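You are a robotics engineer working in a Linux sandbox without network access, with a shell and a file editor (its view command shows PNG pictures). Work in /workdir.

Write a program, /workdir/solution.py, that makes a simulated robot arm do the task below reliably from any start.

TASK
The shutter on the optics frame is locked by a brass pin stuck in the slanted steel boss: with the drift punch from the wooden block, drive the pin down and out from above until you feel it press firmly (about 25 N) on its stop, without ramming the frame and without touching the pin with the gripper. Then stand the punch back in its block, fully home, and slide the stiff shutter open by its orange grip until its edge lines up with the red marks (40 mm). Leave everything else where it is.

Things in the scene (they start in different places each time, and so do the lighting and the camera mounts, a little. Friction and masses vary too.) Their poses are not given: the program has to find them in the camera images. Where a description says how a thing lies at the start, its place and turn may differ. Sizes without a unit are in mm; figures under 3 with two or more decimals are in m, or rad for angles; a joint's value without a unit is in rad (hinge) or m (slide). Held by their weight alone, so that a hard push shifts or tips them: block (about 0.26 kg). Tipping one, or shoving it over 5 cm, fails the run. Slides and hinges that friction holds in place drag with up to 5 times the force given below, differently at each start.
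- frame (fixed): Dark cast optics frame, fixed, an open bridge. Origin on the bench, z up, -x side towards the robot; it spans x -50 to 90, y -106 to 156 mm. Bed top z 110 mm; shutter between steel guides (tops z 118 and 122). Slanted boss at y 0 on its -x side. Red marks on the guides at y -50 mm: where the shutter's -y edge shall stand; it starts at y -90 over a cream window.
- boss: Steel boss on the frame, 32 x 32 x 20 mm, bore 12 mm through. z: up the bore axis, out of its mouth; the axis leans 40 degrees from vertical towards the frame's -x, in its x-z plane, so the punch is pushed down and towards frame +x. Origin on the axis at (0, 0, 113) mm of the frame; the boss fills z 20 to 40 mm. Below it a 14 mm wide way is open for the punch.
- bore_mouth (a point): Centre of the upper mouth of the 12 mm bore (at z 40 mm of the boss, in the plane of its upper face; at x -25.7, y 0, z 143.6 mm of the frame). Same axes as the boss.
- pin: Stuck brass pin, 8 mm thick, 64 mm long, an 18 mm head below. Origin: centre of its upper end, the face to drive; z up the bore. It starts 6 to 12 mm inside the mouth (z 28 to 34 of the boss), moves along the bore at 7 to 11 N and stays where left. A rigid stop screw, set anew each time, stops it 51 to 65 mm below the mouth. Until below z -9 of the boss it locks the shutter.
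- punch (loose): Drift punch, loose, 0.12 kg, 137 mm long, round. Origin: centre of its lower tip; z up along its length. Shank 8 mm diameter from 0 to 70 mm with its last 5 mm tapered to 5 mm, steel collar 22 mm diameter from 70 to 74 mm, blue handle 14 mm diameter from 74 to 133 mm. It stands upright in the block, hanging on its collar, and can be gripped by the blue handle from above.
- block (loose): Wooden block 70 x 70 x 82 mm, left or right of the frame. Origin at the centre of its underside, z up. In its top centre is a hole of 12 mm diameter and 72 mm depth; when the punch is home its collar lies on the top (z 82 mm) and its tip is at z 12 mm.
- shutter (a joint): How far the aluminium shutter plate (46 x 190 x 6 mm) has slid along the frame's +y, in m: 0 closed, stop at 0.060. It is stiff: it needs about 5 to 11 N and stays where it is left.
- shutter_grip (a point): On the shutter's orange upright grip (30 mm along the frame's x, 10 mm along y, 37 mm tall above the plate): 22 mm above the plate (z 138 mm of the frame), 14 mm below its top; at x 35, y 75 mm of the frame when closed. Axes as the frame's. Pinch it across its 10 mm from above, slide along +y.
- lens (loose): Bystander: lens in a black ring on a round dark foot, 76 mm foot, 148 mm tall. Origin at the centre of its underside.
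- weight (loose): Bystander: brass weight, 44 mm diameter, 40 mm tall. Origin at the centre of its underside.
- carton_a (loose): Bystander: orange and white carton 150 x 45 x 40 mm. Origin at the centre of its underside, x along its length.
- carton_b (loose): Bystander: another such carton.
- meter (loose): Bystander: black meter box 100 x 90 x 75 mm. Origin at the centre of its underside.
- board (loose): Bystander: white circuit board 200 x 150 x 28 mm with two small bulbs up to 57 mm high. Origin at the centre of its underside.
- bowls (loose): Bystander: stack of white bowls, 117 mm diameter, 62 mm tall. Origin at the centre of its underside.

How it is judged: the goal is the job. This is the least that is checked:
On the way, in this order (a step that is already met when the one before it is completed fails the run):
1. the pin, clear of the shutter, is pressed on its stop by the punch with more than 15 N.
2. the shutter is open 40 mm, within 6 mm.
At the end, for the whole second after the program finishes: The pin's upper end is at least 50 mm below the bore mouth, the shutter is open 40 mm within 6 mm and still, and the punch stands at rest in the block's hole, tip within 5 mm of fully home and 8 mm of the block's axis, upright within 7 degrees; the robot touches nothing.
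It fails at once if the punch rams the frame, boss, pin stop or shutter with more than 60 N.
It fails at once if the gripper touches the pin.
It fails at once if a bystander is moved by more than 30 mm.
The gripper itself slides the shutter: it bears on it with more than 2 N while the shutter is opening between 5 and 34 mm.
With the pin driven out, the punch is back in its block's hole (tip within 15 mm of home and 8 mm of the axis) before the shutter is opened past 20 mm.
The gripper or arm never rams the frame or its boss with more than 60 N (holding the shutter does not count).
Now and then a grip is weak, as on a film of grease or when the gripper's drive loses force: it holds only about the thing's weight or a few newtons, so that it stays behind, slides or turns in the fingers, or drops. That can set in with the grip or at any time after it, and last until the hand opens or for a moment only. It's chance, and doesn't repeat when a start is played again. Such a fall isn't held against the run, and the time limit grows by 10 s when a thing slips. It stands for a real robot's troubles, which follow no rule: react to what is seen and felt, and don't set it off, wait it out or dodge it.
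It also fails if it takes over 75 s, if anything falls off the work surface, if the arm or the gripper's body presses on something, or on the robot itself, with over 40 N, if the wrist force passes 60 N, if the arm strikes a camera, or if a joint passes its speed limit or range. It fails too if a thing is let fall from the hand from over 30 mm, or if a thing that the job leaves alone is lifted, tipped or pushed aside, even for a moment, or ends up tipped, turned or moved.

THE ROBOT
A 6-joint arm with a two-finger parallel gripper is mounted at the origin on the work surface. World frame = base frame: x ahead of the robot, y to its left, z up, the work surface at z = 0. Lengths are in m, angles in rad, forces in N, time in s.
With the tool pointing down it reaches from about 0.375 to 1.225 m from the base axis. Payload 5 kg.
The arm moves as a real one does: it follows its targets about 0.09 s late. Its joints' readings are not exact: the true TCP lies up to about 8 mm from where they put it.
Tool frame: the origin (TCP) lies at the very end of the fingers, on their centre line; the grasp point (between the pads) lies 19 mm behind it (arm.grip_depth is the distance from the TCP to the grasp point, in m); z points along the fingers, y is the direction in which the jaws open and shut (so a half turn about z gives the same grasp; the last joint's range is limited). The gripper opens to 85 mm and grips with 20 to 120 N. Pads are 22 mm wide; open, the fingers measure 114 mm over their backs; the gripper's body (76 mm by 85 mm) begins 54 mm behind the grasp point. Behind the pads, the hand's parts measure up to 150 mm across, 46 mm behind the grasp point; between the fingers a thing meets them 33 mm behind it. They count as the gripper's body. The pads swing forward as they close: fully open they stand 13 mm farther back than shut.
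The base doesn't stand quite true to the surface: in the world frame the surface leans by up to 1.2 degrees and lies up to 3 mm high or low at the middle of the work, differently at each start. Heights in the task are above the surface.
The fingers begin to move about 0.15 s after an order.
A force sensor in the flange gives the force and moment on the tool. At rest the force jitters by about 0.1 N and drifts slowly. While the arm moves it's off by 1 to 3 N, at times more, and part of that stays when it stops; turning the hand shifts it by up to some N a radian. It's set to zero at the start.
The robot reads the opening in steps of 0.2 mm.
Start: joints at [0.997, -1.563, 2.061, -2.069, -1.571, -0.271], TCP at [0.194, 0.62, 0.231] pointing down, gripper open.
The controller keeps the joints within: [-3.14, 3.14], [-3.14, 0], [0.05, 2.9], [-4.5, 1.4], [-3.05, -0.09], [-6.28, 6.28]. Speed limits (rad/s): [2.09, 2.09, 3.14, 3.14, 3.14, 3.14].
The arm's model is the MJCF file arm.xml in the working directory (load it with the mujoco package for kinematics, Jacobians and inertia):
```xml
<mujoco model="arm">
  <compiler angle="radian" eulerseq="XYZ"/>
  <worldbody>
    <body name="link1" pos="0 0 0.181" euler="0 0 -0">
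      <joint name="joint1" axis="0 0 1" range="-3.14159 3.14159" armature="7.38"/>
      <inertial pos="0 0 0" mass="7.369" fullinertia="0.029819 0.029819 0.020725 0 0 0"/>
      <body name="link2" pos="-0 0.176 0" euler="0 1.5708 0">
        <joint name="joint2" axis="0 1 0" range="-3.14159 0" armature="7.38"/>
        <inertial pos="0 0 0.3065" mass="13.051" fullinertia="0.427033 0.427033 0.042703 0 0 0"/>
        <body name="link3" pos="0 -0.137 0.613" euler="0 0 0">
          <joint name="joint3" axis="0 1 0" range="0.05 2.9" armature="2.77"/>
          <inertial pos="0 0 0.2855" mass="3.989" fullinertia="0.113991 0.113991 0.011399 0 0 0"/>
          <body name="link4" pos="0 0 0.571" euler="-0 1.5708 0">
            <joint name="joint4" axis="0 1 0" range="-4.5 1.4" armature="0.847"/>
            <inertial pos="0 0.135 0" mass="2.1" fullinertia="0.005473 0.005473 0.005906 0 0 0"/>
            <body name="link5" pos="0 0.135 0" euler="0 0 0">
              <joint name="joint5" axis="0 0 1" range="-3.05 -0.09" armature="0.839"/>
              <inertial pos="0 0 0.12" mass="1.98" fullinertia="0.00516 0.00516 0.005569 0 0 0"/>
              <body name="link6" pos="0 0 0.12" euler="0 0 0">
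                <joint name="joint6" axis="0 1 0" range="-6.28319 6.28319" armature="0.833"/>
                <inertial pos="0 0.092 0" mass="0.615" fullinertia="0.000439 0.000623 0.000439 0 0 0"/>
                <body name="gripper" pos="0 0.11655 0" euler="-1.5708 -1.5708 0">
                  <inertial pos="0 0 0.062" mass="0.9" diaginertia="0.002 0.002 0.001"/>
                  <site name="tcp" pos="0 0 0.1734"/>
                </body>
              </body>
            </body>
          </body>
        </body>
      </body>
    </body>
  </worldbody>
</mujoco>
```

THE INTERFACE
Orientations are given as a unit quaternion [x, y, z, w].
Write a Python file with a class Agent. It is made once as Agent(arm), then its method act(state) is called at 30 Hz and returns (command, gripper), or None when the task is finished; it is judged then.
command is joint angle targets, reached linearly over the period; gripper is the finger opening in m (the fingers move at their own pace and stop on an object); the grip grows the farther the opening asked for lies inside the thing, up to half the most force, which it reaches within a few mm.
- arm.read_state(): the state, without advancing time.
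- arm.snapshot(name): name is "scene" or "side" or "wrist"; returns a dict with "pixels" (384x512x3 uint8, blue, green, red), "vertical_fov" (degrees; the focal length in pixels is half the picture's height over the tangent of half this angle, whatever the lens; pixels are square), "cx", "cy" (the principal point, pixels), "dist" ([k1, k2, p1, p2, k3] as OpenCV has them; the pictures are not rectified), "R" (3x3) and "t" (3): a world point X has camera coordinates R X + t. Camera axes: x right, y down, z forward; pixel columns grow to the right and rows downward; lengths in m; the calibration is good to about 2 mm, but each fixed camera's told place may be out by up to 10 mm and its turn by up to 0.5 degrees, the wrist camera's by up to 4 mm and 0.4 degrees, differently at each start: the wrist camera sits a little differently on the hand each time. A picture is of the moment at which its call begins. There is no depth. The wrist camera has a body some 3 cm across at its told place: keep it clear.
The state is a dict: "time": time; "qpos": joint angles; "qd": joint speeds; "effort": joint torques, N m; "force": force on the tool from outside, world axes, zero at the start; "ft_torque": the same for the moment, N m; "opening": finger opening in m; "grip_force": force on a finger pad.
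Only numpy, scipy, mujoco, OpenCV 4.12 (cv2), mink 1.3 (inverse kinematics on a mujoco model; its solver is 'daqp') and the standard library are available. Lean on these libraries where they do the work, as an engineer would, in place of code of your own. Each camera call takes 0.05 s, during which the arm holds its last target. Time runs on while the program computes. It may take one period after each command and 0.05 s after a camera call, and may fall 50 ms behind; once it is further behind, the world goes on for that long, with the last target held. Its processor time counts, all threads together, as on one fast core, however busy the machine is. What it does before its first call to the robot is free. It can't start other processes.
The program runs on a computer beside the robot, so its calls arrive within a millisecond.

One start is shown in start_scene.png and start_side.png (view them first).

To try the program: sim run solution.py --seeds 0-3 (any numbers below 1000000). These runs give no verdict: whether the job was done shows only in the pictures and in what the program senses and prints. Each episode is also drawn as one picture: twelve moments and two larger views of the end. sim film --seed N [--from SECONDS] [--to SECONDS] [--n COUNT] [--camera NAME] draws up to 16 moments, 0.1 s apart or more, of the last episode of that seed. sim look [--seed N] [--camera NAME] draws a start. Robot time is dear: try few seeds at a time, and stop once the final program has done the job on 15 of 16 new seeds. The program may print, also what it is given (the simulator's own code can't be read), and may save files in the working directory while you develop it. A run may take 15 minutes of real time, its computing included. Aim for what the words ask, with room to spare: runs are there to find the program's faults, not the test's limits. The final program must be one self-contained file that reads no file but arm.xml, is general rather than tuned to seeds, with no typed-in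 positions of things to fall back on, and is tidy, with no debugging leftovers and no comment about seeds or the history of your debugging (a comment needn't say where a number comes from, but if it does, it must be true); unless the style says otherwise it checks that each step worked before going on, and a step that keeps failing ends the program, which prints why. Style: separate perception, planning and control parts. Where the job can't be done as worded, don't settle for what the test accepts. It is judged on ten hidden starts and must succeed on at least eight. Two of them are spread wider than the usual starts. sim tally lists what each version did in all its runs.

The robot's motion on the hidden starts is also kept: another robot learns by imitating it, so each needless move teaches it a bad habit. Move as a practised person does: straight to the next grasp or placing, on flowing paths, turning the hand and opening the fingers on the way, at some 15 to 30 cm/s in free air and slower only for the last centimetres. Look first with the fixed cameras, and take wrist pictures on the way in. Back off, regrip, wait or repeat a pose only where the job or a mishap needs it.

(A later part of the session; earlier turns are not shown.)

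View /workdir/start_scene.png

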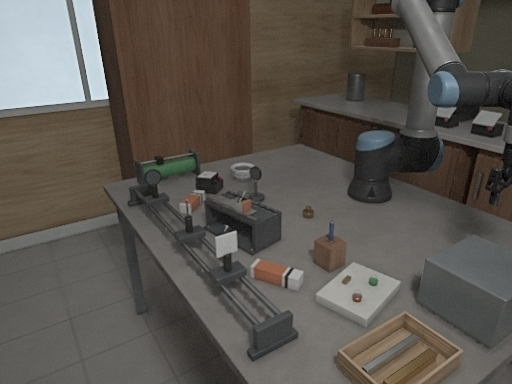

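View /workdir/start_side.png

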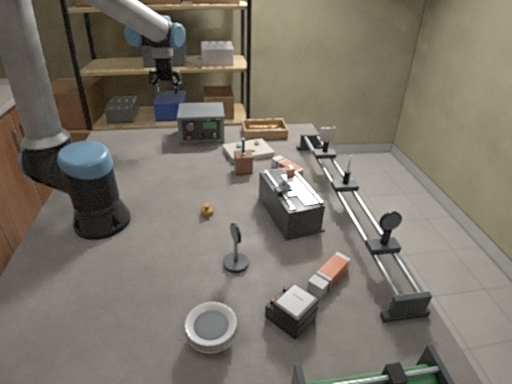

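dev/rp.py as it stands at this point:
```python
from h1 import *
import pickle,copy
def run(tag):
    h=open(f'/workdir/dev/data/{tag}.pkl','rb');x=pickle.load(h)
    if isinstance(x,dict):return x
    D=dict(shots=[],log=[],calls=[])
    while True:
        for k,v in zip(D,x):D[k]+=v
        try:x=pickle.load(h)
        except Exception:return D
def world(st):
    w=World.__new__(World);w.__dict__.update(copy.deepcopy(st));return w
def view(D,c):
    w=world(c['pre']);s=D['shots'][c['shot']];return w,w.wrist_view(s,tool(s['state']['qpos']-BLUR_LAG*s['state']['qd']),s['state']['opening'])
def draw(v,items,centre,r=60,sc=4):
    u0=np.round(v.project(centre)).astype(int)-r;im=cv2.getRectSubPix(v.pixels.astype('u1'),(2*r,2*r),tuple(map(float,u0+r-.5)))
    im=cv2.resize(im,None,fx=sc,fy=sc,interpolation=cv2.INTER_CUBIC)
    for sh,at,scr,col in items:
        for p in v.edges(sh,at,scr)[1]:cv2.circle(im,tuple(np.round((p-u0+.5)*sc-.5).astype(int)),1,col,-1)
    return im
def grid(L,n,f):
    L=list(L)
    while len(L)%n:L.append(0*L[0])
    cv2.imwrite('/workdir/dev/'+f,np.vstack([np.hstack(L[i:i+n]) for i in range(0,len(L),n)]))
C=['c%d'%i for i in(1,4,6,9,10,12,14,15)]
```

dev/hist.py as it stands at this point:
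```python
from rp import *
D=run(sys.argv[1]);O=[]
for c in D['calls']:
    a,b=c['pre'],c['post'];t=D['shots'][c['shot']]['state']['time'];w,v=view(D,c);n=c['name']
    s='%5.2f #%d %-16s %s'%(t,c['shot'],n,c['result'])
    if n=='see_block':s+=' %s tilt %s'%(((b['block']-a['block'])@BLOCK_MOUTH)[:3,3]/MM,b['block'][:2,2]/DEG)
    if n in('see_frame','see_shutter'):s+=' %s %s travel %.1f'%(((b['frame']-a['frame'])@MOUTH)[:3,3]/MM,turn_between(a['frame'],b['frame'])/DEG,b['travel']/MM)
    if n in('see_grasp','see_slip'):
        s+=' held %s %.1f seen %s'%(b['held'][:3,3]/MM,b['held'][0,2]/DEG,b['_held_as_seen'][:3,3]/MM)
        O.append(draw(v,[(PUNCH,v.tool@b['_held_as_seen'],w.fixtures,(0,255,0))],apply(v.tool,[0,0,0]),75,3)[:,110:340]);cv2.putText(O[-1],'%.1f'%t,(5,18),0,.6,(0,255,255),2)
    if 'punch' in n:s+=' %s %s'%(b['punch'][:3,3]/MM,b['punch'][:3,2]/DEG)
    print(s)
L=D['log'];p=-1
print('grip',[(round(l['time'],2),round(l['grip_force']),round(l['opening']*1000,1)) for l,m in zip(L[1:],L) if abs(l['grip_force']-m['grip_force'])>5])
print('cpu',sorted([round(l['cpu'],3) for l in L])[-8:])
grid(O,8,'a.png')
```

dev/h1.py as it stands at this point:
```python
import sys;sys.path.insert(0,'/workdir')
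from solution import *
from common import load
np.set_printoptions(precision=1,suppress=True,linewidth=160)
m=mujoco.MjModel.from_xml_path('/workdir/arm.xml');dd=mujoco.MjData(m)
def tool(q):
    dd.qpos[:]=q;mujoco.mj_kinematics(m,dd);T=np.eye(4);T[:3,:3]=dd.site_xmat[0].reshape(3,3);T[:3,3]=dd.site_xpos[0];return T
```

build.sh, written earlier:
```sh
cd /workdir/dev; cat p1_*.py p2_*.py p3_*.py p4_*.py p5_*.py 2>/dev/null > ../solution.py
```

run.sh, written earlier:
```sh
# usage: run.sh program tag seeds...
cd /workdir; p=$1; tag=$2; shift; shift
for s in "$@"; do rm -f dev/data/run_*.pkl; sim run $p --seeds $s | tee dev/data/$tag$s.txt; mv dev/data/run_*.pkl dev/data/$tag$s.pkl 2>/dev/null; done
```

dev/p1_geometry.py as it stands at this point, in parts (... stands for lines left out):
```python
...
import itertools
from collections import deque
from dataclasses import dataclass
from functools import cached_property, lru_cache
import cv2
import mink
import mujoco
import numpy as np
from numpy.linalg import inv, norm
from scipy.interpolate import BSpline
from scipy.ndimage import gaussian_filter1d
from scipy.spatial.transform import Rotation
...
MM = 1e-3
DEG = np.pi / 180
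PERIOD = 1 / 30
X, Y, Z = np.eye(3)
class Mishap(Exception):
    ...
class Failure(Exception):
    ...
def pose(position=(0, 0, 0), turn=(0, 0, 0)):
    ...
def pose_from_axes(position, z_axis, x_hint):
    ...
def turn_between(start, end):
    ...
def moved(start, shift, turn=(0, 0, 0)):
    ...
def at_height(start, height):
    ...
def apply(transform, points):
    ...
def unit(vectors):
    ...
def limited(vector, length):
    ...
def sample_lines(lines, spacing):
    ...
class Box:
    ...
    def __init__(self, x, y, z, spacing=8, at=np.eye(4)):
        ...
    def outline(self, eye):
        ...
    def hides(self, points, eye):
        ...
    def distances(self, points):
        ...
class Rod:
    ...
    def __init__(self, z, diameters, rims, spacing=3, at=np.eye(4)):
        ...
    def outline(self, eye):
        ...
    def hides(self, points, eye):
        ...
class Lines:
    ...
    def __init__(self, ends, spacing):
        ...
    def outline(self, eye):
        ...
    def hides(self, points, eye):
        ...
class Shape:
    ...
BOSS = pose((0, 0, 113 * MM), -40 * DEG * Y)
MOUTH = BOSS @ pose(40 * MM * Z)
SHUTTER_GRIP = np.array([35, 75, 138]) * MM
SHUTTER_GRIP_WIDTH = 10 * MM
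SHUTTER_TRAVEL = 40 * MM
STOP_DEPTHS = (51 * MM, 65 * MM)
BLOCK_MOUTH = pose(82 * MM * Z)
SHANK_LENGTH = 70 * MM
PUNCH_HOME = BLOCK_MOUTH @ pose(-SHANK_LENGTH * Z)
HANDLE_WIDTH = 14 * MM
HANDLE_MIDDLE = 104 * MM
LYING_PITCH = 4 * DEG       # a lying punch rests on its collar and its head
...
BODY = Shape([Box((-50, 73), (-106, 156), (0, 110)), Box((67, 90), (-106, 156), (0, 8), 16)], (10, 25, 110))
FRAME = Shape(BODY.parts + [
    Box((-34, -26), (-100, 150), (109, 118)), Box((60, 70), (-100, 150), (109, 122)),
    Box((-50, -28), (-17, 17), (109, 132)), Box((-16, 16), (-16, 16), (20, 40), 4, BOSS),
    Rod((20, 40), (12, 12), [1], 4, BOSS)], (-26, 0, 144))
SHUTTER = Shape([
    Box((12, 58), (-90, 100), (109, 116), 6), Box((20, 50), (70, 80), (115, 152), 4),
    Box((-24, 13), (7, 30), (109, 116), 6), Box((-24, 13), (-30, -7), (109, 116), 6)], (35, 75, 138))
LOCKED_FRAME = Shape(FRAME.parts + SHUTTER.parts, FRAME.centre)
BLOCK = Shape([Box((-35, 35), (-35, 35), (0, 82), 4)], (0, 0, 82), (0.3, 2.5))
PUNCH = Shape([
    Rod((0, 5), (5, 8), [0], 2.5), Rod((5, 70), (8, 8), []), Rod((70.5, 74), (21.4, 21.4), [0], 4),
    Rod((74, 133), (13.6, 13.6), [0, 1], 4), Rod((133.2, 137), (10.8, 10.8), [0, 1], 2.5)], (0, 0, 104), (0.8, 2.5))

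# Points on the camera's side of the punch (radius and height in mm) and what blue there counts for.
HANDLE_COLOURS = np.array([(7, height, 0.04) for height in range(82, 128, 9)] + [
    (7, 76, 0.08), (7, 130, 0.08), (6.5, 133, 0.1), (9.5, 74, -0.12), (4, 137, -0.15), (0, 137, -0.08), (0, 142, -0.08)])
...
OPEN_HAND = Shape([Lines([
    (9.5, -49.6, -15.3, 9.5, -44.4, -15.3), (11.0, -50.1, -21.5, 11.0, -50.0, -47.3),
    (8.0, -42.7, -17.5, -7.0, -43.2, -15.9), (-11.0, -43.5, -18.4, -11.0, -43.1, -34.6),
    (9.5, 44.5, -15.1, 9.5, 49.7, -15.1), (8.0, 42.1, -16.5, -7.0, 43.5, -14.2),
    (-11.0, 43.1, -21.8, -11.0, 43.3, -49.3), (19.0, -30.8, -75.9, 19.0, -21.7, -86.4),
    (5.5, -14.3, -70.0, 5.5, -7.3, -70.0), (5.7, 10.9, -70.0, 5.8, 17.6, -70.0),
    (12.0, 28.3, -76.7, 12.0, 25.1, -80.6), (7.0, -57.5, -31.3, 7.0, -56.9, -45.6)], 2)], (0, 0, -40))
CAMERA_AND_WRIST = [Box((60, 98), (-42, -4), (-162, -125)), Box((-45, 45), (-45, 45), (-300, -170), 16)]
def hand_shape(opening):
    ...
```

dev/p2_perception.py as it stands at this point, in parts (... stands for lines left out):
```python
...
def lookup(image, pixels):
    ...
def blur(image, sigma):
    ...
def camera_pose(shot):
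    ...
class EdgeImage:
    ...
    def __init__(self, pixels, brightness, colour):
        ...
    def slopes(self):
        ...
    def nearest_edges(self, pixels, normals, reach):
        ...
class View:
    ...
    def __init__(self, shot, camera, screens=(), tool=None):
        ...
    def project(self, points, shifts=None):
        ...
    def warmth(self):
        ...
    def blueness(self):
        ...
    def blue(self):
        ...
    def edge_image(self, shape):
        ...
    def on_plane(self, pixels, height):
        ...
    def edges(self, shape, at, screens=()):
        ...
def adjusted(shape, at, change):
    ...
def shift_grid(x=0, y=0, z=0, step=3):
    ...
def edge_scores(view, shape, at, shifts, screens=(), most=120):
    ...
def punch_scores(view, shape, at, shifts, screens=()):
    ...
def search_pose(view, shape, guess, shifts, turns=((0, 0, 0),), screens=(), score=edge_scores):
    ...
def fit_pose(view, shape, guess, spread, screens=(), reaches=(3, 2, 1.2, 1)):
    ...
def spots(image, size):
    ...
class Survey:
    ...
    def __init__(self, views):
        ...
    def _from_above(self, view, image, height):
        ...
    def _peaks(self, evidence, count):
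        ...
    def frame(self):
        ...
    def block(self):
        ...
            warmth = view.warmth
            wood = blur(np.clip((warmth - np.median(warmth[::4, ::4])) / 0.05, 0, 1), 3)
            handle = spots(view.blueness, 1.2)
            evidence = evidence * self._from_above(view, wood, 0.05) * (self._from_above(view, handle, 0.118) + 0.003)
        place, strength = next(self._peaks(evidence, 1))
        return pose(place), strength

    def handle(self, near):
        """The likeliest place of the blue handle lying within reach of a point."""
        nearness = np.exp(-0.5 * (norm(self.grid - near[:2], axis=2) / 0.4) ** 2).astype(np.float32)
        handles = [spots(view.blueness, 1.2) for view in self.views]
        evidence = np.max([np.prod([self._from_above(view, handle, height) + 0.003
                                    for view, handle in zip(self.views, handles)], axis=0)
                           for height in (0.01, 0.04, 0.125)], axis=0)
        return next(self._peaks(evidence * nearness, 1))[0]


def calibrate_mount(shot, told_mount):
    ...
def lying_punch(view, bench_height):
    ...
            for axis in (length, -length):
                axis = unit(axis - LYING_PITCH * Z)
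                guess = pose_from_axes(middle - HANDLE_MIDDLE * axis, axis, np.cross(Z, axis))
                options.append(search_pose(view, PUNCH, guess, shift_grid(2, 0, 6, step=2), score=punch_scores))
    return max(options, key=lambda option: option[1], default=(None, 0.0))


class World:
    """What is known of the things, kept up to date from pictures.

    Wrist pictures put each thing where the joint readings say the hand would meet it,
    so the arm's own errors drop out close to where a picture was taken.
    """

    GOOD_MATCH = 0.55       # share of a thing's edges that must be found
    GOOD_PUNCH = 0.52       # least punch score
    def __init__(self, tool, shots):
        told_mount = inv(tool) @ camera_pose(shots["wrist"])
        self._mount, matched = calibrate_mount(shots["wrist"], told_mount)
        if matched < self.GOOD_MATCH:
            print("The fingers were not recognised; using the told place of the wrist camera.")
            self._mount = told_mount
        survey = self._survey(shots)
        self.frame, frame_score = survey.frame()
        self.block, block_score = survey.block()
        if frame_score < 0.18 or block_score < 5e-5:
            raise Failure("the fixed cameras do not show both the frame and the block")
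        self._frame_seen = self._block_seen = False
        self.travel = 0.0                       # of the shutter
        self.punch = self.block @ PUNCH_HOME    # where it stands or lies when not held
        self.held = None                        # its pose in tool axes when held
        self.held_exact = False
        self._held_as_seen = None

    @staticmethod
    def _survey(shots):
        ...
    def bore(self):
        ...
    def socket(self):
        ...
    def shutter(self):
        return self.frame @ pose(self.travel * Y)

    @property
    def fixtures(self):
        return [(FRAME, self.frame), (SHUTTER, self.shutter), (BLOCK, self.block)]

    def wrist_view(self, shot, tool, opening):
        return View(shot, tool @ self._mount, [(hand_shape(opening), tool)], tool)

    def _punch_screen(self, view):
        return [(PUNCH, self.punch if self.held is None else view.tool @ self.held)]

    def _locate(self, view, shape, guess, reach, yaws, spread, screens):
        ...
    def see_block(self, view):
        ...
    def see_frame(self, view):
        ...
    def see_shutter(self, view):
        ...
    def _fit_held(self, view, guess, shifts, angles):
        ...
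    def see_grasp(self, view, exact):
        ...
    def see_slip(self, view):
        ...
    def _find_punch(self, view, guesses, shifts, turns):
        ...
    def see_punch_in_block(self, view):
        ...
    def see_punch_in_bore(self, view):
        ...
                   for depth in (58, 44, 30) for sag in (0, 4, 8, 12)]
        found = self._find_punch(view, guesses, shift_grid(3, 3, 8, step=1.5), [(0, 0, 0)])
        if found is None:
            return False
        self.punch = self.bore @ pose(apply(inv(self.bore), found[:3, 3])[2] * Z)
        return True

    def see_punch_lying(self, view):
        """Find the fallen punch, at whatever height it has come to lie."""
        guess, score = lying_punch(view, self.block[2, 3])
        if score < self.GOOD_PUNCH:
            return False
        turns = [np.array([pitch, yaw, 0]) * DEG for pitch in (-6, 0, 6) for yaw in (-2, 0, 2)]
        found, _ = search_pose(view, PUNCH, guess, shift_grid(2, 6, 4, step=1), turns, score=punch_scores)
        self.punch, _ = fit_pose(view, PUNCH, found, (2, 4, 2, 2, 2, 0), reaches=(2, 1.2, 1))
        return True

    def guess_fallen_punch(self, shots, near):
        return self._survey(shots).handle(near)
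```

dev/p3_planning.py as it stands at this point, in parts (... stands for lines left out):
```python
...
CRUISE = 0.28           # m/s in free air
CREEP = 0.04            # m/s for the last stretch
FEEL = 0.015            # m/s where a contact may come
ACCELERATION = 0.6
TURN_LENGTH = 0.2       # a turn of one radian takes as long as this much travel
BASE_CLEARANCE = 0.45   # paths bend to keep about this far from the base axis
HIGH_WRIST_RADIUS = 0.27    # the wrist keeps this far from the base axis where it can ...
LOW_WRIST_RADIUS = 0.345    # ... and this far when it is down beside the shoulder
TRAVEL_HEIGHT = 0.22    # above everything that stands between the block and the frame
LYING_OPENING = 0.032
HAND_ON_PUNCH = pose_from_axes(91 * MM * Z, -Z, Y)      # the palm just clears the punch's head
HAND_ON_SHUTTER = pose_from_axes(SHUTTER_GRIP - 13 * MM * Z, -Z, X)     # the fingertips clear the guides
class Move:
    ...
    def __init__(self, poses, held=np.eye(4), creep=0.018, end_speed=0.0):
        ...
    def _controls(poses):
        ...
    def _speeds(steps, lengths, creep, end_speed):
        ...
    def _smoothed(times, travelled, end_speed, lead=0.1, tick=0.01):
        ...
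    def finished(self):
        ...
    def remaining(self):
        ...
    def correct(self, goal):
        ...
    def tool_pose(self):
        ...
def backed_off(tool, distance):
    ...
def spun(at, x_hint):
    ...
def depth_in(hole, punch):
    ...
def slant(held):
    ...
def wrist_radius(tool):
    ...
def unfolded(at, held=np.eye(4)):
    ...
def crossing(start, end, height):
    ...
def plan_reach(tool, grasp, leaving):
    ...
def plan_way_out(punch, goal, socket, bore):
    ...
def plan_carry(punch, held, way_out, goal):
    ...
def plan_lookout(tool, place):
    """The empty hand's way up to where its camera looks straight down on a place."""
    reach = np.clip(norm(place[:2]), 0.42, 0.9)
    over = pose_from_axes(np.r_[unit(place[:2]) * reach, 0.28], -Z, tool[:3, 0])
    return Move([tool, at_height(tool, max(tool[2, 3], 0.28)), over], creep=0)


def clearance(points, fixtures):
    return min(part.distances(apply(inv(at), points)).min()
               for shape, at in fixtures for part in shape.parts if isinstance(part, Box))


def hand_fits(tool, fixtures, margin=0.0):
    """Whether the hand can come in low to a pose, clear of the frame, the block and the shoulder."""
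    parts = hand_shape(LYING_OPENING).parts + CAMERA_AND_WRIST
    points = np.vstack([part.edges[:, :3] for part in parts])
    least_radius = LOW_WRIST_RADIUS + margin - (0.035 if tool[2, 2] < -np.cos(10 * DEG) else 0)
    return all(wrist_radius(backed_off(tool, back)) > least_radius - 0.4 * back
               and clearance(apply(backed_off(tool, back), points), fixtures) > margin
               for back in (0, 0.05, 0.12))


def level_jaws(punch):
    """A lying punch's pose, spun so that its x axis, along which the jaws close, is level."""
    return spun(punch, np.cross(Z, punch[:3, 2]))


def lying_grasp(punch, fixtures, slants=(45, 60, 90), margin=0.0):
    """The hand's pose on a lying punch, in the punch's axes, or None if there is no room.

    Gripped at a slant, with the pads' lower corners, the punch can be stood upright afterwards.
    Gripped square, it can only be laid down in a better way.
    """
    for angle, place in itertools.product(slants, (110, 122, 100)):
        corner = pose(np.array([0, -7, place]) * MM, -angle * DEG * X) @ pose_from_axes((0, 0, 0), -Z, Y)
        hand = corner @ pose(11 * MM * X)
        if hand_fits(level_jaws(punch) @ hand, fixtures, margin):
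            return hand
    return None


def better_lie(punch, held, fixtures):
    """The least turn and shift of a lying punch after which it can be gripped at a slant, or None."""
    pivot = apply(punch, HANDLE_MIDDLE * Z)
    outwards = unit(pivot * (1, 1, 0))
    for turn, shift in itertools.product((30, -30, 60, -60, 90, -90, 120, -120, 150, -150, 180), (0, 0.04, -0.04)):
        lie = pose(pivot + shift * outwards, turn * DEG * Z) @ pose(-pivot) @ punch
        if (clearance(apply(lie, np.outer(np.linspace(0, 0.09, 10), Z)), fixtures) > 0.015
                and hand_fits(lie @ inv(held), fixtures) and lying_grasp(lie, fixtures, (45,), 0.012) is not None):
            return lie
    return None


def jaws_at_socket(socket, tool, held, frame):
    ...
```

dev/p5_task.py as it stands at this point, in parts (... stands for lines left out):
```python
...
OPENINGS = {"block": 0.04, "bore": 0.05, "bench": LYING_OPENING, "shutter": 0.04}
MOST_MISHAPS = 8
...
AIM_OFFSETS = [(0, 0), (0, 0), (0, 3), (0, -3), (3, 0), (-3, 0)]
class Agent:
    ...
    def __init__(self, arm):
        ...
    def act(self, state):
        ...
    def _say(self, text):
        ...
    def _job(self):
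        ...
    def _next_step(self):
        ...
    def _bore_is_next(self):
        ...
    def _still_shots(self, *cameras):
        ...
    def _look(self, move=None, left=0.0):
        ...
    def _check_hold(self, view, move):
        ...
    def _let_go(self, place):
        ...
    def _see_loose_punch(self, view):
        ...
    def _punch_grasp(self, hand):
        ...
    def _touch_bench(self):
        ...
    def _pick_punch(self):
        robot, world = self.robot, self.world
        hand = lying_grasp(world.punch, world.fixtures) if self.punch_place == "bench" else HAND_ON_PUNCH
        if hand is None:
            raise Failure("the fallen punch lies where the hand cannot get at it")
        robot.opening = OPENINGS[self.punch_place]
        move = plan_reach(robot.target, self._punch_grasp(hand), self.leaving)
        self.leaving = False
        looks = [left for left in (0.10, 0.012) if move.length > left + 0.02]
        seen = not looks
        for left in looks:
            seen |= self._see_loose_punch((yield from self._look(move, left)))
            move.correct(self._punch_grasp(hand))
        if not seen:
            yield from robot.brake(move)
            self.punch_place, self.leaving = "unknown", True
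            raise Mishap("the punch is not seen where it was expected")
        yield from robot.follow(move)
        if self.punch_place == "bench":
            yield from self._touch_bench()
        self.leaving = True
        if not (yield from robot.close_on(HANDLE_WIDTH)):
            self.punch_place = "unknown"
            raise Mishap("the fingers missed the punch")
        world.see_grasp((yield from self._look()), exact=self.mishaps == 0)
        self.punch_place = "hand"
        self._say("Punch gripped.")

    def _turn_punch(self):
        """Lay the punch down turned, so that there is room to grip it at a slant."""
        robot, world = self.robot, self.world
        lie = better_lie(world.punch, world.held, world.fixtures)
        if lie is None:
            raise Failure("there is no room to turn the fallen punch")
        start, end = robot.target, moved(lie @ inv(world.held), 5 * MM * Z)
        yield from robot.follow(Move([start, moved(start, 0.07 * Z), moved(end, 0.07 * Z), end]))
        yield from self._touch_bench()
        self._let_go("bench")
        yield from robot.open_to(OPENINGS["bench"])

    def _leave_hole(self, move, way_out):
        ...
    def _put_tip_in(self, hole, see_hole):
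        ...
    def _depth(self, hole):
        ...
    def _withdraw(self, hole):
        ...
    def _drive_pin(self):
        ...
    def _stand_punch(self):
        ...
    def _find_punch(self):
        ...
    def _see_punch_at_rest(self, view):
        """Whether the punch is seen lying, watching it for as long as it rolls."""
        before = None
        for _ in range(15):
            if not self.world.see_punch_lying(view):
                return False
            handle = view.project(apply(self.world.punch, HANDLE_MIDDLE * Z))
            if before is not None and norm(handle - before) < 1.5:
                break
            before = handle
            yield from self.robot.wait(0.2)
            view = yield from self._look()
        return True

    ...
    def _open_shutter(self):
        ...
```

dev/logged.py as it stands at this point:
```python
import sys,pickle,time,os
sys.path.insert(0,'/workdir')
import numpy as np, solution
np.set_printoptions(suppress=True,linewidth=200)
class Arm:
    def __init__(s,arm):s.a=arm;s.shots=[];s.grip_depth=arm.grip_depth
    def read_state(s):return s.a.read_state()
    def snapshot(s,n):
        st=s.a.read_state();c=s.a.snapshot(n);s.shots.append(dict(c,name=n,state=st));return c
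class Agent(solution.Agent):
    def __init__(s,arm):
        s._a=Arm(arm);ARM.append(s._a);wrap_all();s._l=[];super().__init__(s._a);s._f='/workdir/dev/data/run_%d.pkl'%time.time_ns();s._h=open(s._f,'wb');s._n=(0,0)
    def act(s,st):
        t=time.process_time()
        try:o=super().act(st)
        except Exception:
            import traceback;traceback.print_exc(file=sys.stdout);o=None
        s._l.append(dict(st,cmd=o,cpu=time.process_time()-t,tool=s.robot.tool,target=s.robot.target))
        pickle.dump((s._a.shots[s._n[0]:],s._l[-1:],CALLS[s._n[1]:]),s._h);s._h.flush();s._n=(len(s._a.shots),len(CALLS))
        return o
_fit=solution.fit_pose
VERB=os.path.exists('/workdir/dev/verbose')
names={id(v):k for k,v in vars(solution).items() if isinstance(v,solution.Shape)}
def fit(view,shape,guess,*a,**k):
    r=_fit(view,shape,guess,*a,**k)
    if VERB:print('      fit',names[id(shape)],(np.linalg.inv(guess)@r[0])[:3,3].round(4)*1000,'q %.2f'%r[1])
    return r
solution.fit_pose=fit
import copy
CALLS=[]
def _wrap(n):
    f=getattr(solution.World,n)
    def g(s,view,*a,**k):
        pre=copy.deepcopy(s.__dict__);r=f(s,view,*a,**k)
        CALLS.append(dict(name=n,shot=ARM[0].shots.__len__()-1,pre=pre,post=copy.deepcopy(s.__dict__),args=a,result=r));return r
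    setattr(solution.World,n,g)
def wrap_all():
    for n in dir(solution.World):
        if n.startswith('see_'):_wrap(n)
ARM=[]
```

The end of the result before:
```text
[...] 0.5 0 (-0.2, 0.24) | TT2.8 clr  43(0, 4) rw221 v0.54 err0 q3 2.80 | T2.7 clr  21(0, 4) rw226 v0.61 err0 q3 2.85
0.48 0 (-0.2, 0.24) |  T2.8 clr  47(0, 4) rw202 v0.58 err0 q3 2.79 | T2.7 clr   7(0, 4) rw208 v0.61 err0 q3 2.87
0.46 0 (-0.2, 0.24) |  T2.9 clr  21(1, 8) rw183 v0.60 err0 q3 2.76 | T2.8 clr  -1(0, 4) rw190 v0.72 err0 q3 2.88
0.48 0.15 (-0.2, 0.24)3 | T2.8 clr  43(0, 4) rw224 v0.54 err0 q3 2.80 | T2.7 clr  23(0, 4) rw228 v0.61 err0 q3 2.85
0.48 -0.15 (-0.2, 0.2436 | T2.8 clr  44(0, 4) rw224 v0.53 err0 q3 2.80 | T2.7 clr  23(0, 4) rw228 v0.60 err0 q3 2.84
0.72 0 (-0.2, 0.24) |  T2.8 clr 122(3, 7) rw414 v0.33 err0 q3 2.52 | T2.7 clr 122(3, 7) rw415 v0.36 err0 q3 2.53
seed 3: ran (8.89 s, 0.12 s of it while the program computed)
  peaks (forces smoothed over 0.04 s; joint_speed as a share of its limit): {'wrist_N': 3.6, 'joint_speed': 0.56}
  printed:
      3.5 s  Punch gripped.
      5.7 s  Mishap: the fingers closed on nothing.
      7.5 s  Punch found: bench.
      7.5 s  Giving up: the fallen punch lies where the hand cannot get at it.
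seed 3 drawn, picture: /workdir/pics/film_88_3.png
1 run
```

```bash
cd /workdir/dev; cat > t16.py <<'E'
from rp import *
D=run(sys.argv[1]);O=[]
for c in D['calls']:
    if c['name']=='see_punch_lying':
        w,v=view(D,c);w=world(c['post']);P=w.punch;print(c['result'],apply(P,[0,0,.104])/MM,P[:3,2]/DEG,'bench z',w.block[2,3]/MM)
        O.append(np.hstack([cv2.resize(v.pixels.astype('u1'),(640,480)),draw(v,[(PUNCH,P,(),(0,255,0))],apply(P,[0,0,.075]),80,3)]))
for a in(45,60,90):
    T=level_jaws(P)@pose(np.array([0,-7,110])*MM,-a*DEG*X)@pose_from_axes((0,0,0),-Z,Y)@pose(11*MM*X)
    pts=np.vstack([p.edges[:,:3] for p in hand_shape(.032).parts+CAMERA_AND_WRIST]);print(a,wrist_radius(T),clearance(apply(T,pts),w.fixtures))
grid(O,1 if len(O)<3 else 2,'a.png')
E
python t16.py i3
```

View /workdir/dev/a.png

```text
True [320.9  -5.7   7.5] [-55.3 -14.   -5.6] bench z 5.136917297169696
True [320.9  -5.7   6.3] [-55.2 -14.   -5.9] bench z 5.136917297169696
45 0.12070478188877562 0.15618550907657963
60 0.1662746633825137 0.1519717223032483
90 0.29773612571585395 0.08318206822260661
```

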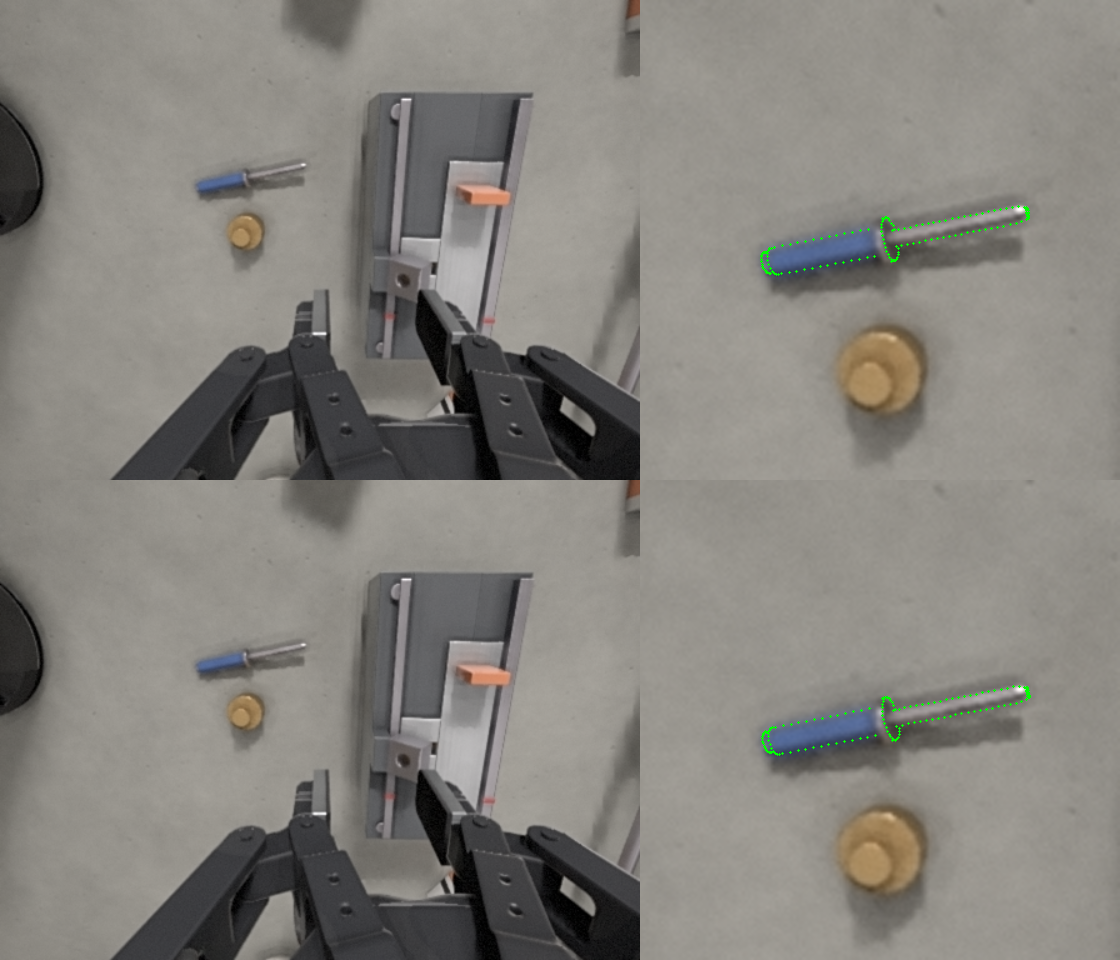

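```bash
cd /workdir/dev; python - <<'E'
def sub(s,a,b):
    assert a in s,a
    return s.replace(a,b)
s=open('p1_geometry.py').read()
s=sub(s,"PUNCH = Shape([","WEIGHT = Shape([Box((-23, 23), (-23, 23), (0, 40))])\nPUNCH = Shape([")
open('p1_geometry.py','w').write(s)

s=open('p2_perception.py').read()
s=sub(s,'''class World:''','''def brass_weight(view, bench_height):
    """The pose of the picture's largest brass-coloured patch, or None."""
    blue, green, red = cv2.split(blur(view.pixels, 1))
    brass = (green - blue > 0.08 * (blue + green + red + 30)) & (green - blue > red - green)
    count, _, stats, centres = cv2.connectedComponentsWithStats(brass.astype(np.uint8))
    sizes = [(stats[label, cv2.CC_STAT_AREA], label) for label in range(1, count)]
    size, label = max((entry for entry in sizes if entry[0] < 3000), default=(0, 0))
    return pose(view.on_plane(centres[label], bench_height + 0.02)[0] - 0.02 * Z) if size > 100 else None


class World:''')
a=s.index('    def see_punch_lying');b=s.index('    def guess_fallen_punch')
s=s[:a]+'''    def see_punch_lying(self, view):
        """Update the lying punch's pose from a guess that is good to some millimetres."""
        turns = [np.array([pitch, yaw, 0]) * DEG for pitch in (-3, 0, 3) for yaw in (-2, 0, 2)]
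        found = self._find_punch(view, [self.punch], shift_grid(6, 9, 6, step=1.5), turns)
        if found is None:
            return False
        self.punch, _ = fit_pose(view, PUNCH, found, (2, 2, 2, 1, 2, 0), reaches=(2, 1.2, 1))
        return True

    def find_fallen_punch(self, view):
        """Search a whole picture for the lying punch, and for the weight that may stand beside it."""
        found, score = lying_punch(view, self.block[2, 3])
        if score < self.GOOD_PUNCH:
            return False
        self.punch, _ = fit_pose(view, PUNCH, found, (2, 1, 2, 0.5, 2, 0), reaches=(2, 1.2, 1))
        self._weight = brass_weight(view, self.block[2, 3])
        return True

'''+s[b:]
s=sub(s,"        self._held_as_seen = None\n","        self._held_as_seen = None\n        self._weight = None\n")
s=sub(s,"    def wrist_view(",'''    @property
    def obstacles(self):
        return self.fixtures + ([] if self._weight is None else [(WEIGHT, self._weight)])

    def wrist_view(''')
open('p2_perception.py','w').write(s)

s=open('p3_planning.py').read()
a=s.index('def clearance');s=s[:a]+s[a:].replace('fixtures','obstacles')
s=sub(s,"slants=(45, 60, 90)","slants=(45, 60, 90, 105, 120)")
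s=sub(s,"hand = corner @ pose(11 * MM * X)","hand = corner @ pose((11 if angle <= 90 else -11) * MM * X)")
s=sub(s,"(110, 122, 100)","(110, 120, 100)")
s=sub(s,"Gripped square, it","Gripped square or from the tip's side, it")
s=sub(s,"clear of the frame, the block and the shoulder","clear of the obstacles and of the robot's shoulder")
s=sub(s,'''    for turn, shift in itertools.product((30, -30, 60, -60, 90, -90, 120, -120, 150, -150, 180), (0, 0.04, -0.04)):
        lie = pose(pivot + shift * outwards, turn * DEG * Z) @ pose(-pivot) @ punch
''','''    options = itertools.product(np.arange(-150, 181, 30) * DEG, (0, 0.04, 0.08, -0.04), (0, 0.06, -0.06, 0.12, -0.12))
    for turn, out, aside in sorted(options, key=lambda option: norm(np.multiply(option, (0.1, 1, 1)))):
        lie = pose(pivot + out * outwards + aside * np.cross(Z, outwards), turn * Z) @ pose(-pivot) @ punch
''')
s=sub(s,"and hand_fits(lie @ inv(held), obstacles) and","and hand_fits(lie @ inv(held), obstacles, 0.005)\n                and")
open('p3_planning.py','w').write(s)

s=open('p5_task.py').read()
s=s.replace("world.fixtures","world.obstacles")
s=sub(s,"if not self.world.see_punch_lying(view):","if not self.world.find_fallen_punch(view):")
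open('p5_task.py','w').write(s)
E
sed -i "s/if n.startswith('see_'):/if n.startswith(('see_','find_')):/" logged.py; sed -i "s/if c\['name'\]=='see_punch_lying'/if c['name'] in('see_punch_lying','find_fallen_punch')/; s/w.fixtures/w.obstacles/" t16.py; sh build.sh; sh run.sh dev/inject.py i 3
```

```text
seed 3: stopped at 9.06 s: the arm or the gripper's body pressed on something with over 40 N (gripper body on lens_c2) (9.06 s, 0.1 s of it while the program computed)
  peaks (forces smoothed over 0.04 s; joint_speed as a share of its limit): {'wrist_N': 50.53, 'joint_speed': 0.56}
  printed:
      3.5 s  Punch gripped.
      5.7 s  Mishap: the fingers closed on nothing.
      7.5 s  Punch found: bench.
seed 3 drawn, picture: /workdir/pics/film_89_3.png
1 run
```

```bash
cd /workdir/dev; python t16.py i3; python hist.py i3 | tail -8
```

View /workdir/pics/film_89_3.png

```text
True [ 391.6 -117.5   14.1] [ 16.9 -54.6  -4. ] bench z 5.214606283387352
True [ 391.4 -117.2   14.1] [ 16.8 -54.6  -4. ] bench z 5.214606283387352
True [ 390.8 -124.3   11.2] [ 16.2 -54.9  -1.7] bench z 5.214606283387352
45 0.5550360958384853 0.029749715211773
60 0.5085649617026227 0.033408373706235825
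90 0.4120197956443474 0.028892684971155443
 7.20 #8 see_block        False [0. 0. 0.] tilt [-0.5 -0.4]
 7.20 #8 see_punch_in_block False [463.4  -6.6 202.8] [-26.2  -1.4  50.9]
 7.20 #8 see_punch_in_bore False [463.4  -6.6 202.8] [-26.2  -1.4  50.9]
 7.20 #8 find_fallen_punch True [360.9 -18.4  21.4] [ 16.9 -54.6  -4. ]
 7.45 #9 find_fallen_punch True [360.9 -18.1  21.4] [ 16.8 -54.6  -4. ]
 9.00 #10 see_punch_lying  True [361.5 -24.6  14.3] [ 16.2 -54.9  -1.7]
grip [(3.48, 58, 12.6), (4.98, 4, 14.0)]
cpu [0.021, 0.033, 0.041, 0.054, 0.054, 0.061, 0.087, 0.162]
```

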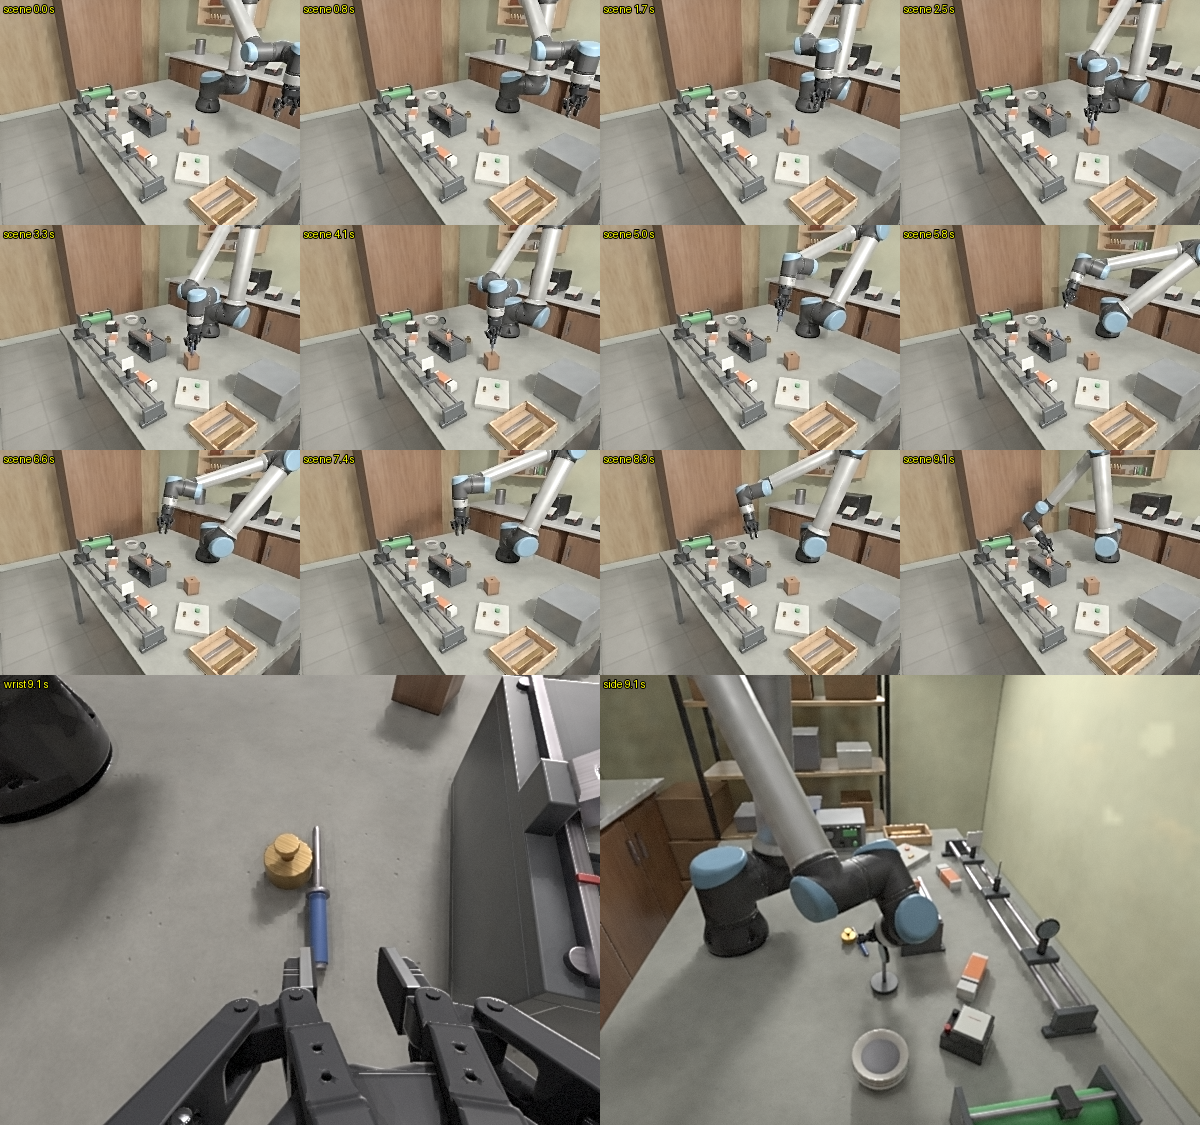

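```bash
cd /workdir/dev; python - <<'E'
def sub(s,a,b):
    assert a in s,a
    return s.replace(a,b)
s=open('p1_geometry.py').read()
s=sub(s,"PUNCH = Shape([","LENS = Shape([Box((-45, 45), (-45, 45), (0, 150))])\nLENS_STAND = Shape([Rod((0, 10), (76, 76), [0, 1], 10), Rod((10, 90), (10, 10), [], 8)])\nPUNCH = Shape([")
open('p1_geometry.py','w').write(s)
s=open('p2_perception.py').read()
s=sub(s,"    def handle(self, near):",'''    def lens(self, frame):
        """The place, away from the frame, where both cameras see the edges of the lens's foot and post."""
        shifts = shift_grid(68, 68, step=4)
        options = []
        for x, y in itertools.product(np.arange(0.25, 0.8, 0.12), np.arange(-0.54, 0.55, 0.12)):
            scores = sum(cv2.dilate(edge_scores(view, LENS_STAND, pose((x, y, 0)), shifts).reshape(35, 35), np.ones((5, 5)))
                         for view in self.views).ravel()
            places = shifts + (x, y, 0)
            scores *= BODY.parts[0].distances(apply(inv(frame), places)) > 0.04
            options.append((scores.max(), places[scores > scores.max() - 1e-3].mean(axis=0)))
        return pose(max(options, key=lambda option: option[0])[1])

    def handle(self, near):''')
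open('p2_perception.py','w').write(s)
E
sh build.sh; cat > t17.py <<'E'
from h1 import *
import time
O=[]
for i in range(64):
    d=load(i);vs=[View(d[c],camera_pose(d[c])) for c in('scene','side')];S=Survey(vs);F,sf=S.frame();t=time.time();L=S.lens(F);t=time.time()-t
    im=d['side']['pixels'].copy();v=vs[1]
    for p in v.edges(LENS_STAND,L)[1]:cv2.circle(im,tuple(np.round(p).astype(int)),1,(0,255,0),-1)
    O.append(im[130:330,150:400])
print(t);cv2.imwrite('a.png',np.vstack([np.hstack(O[i*8:i*8+8]) for i in range(8)]))
E
python t17.py
```

View /workdir/dev/a.png

```text
0.20345616340637207
```

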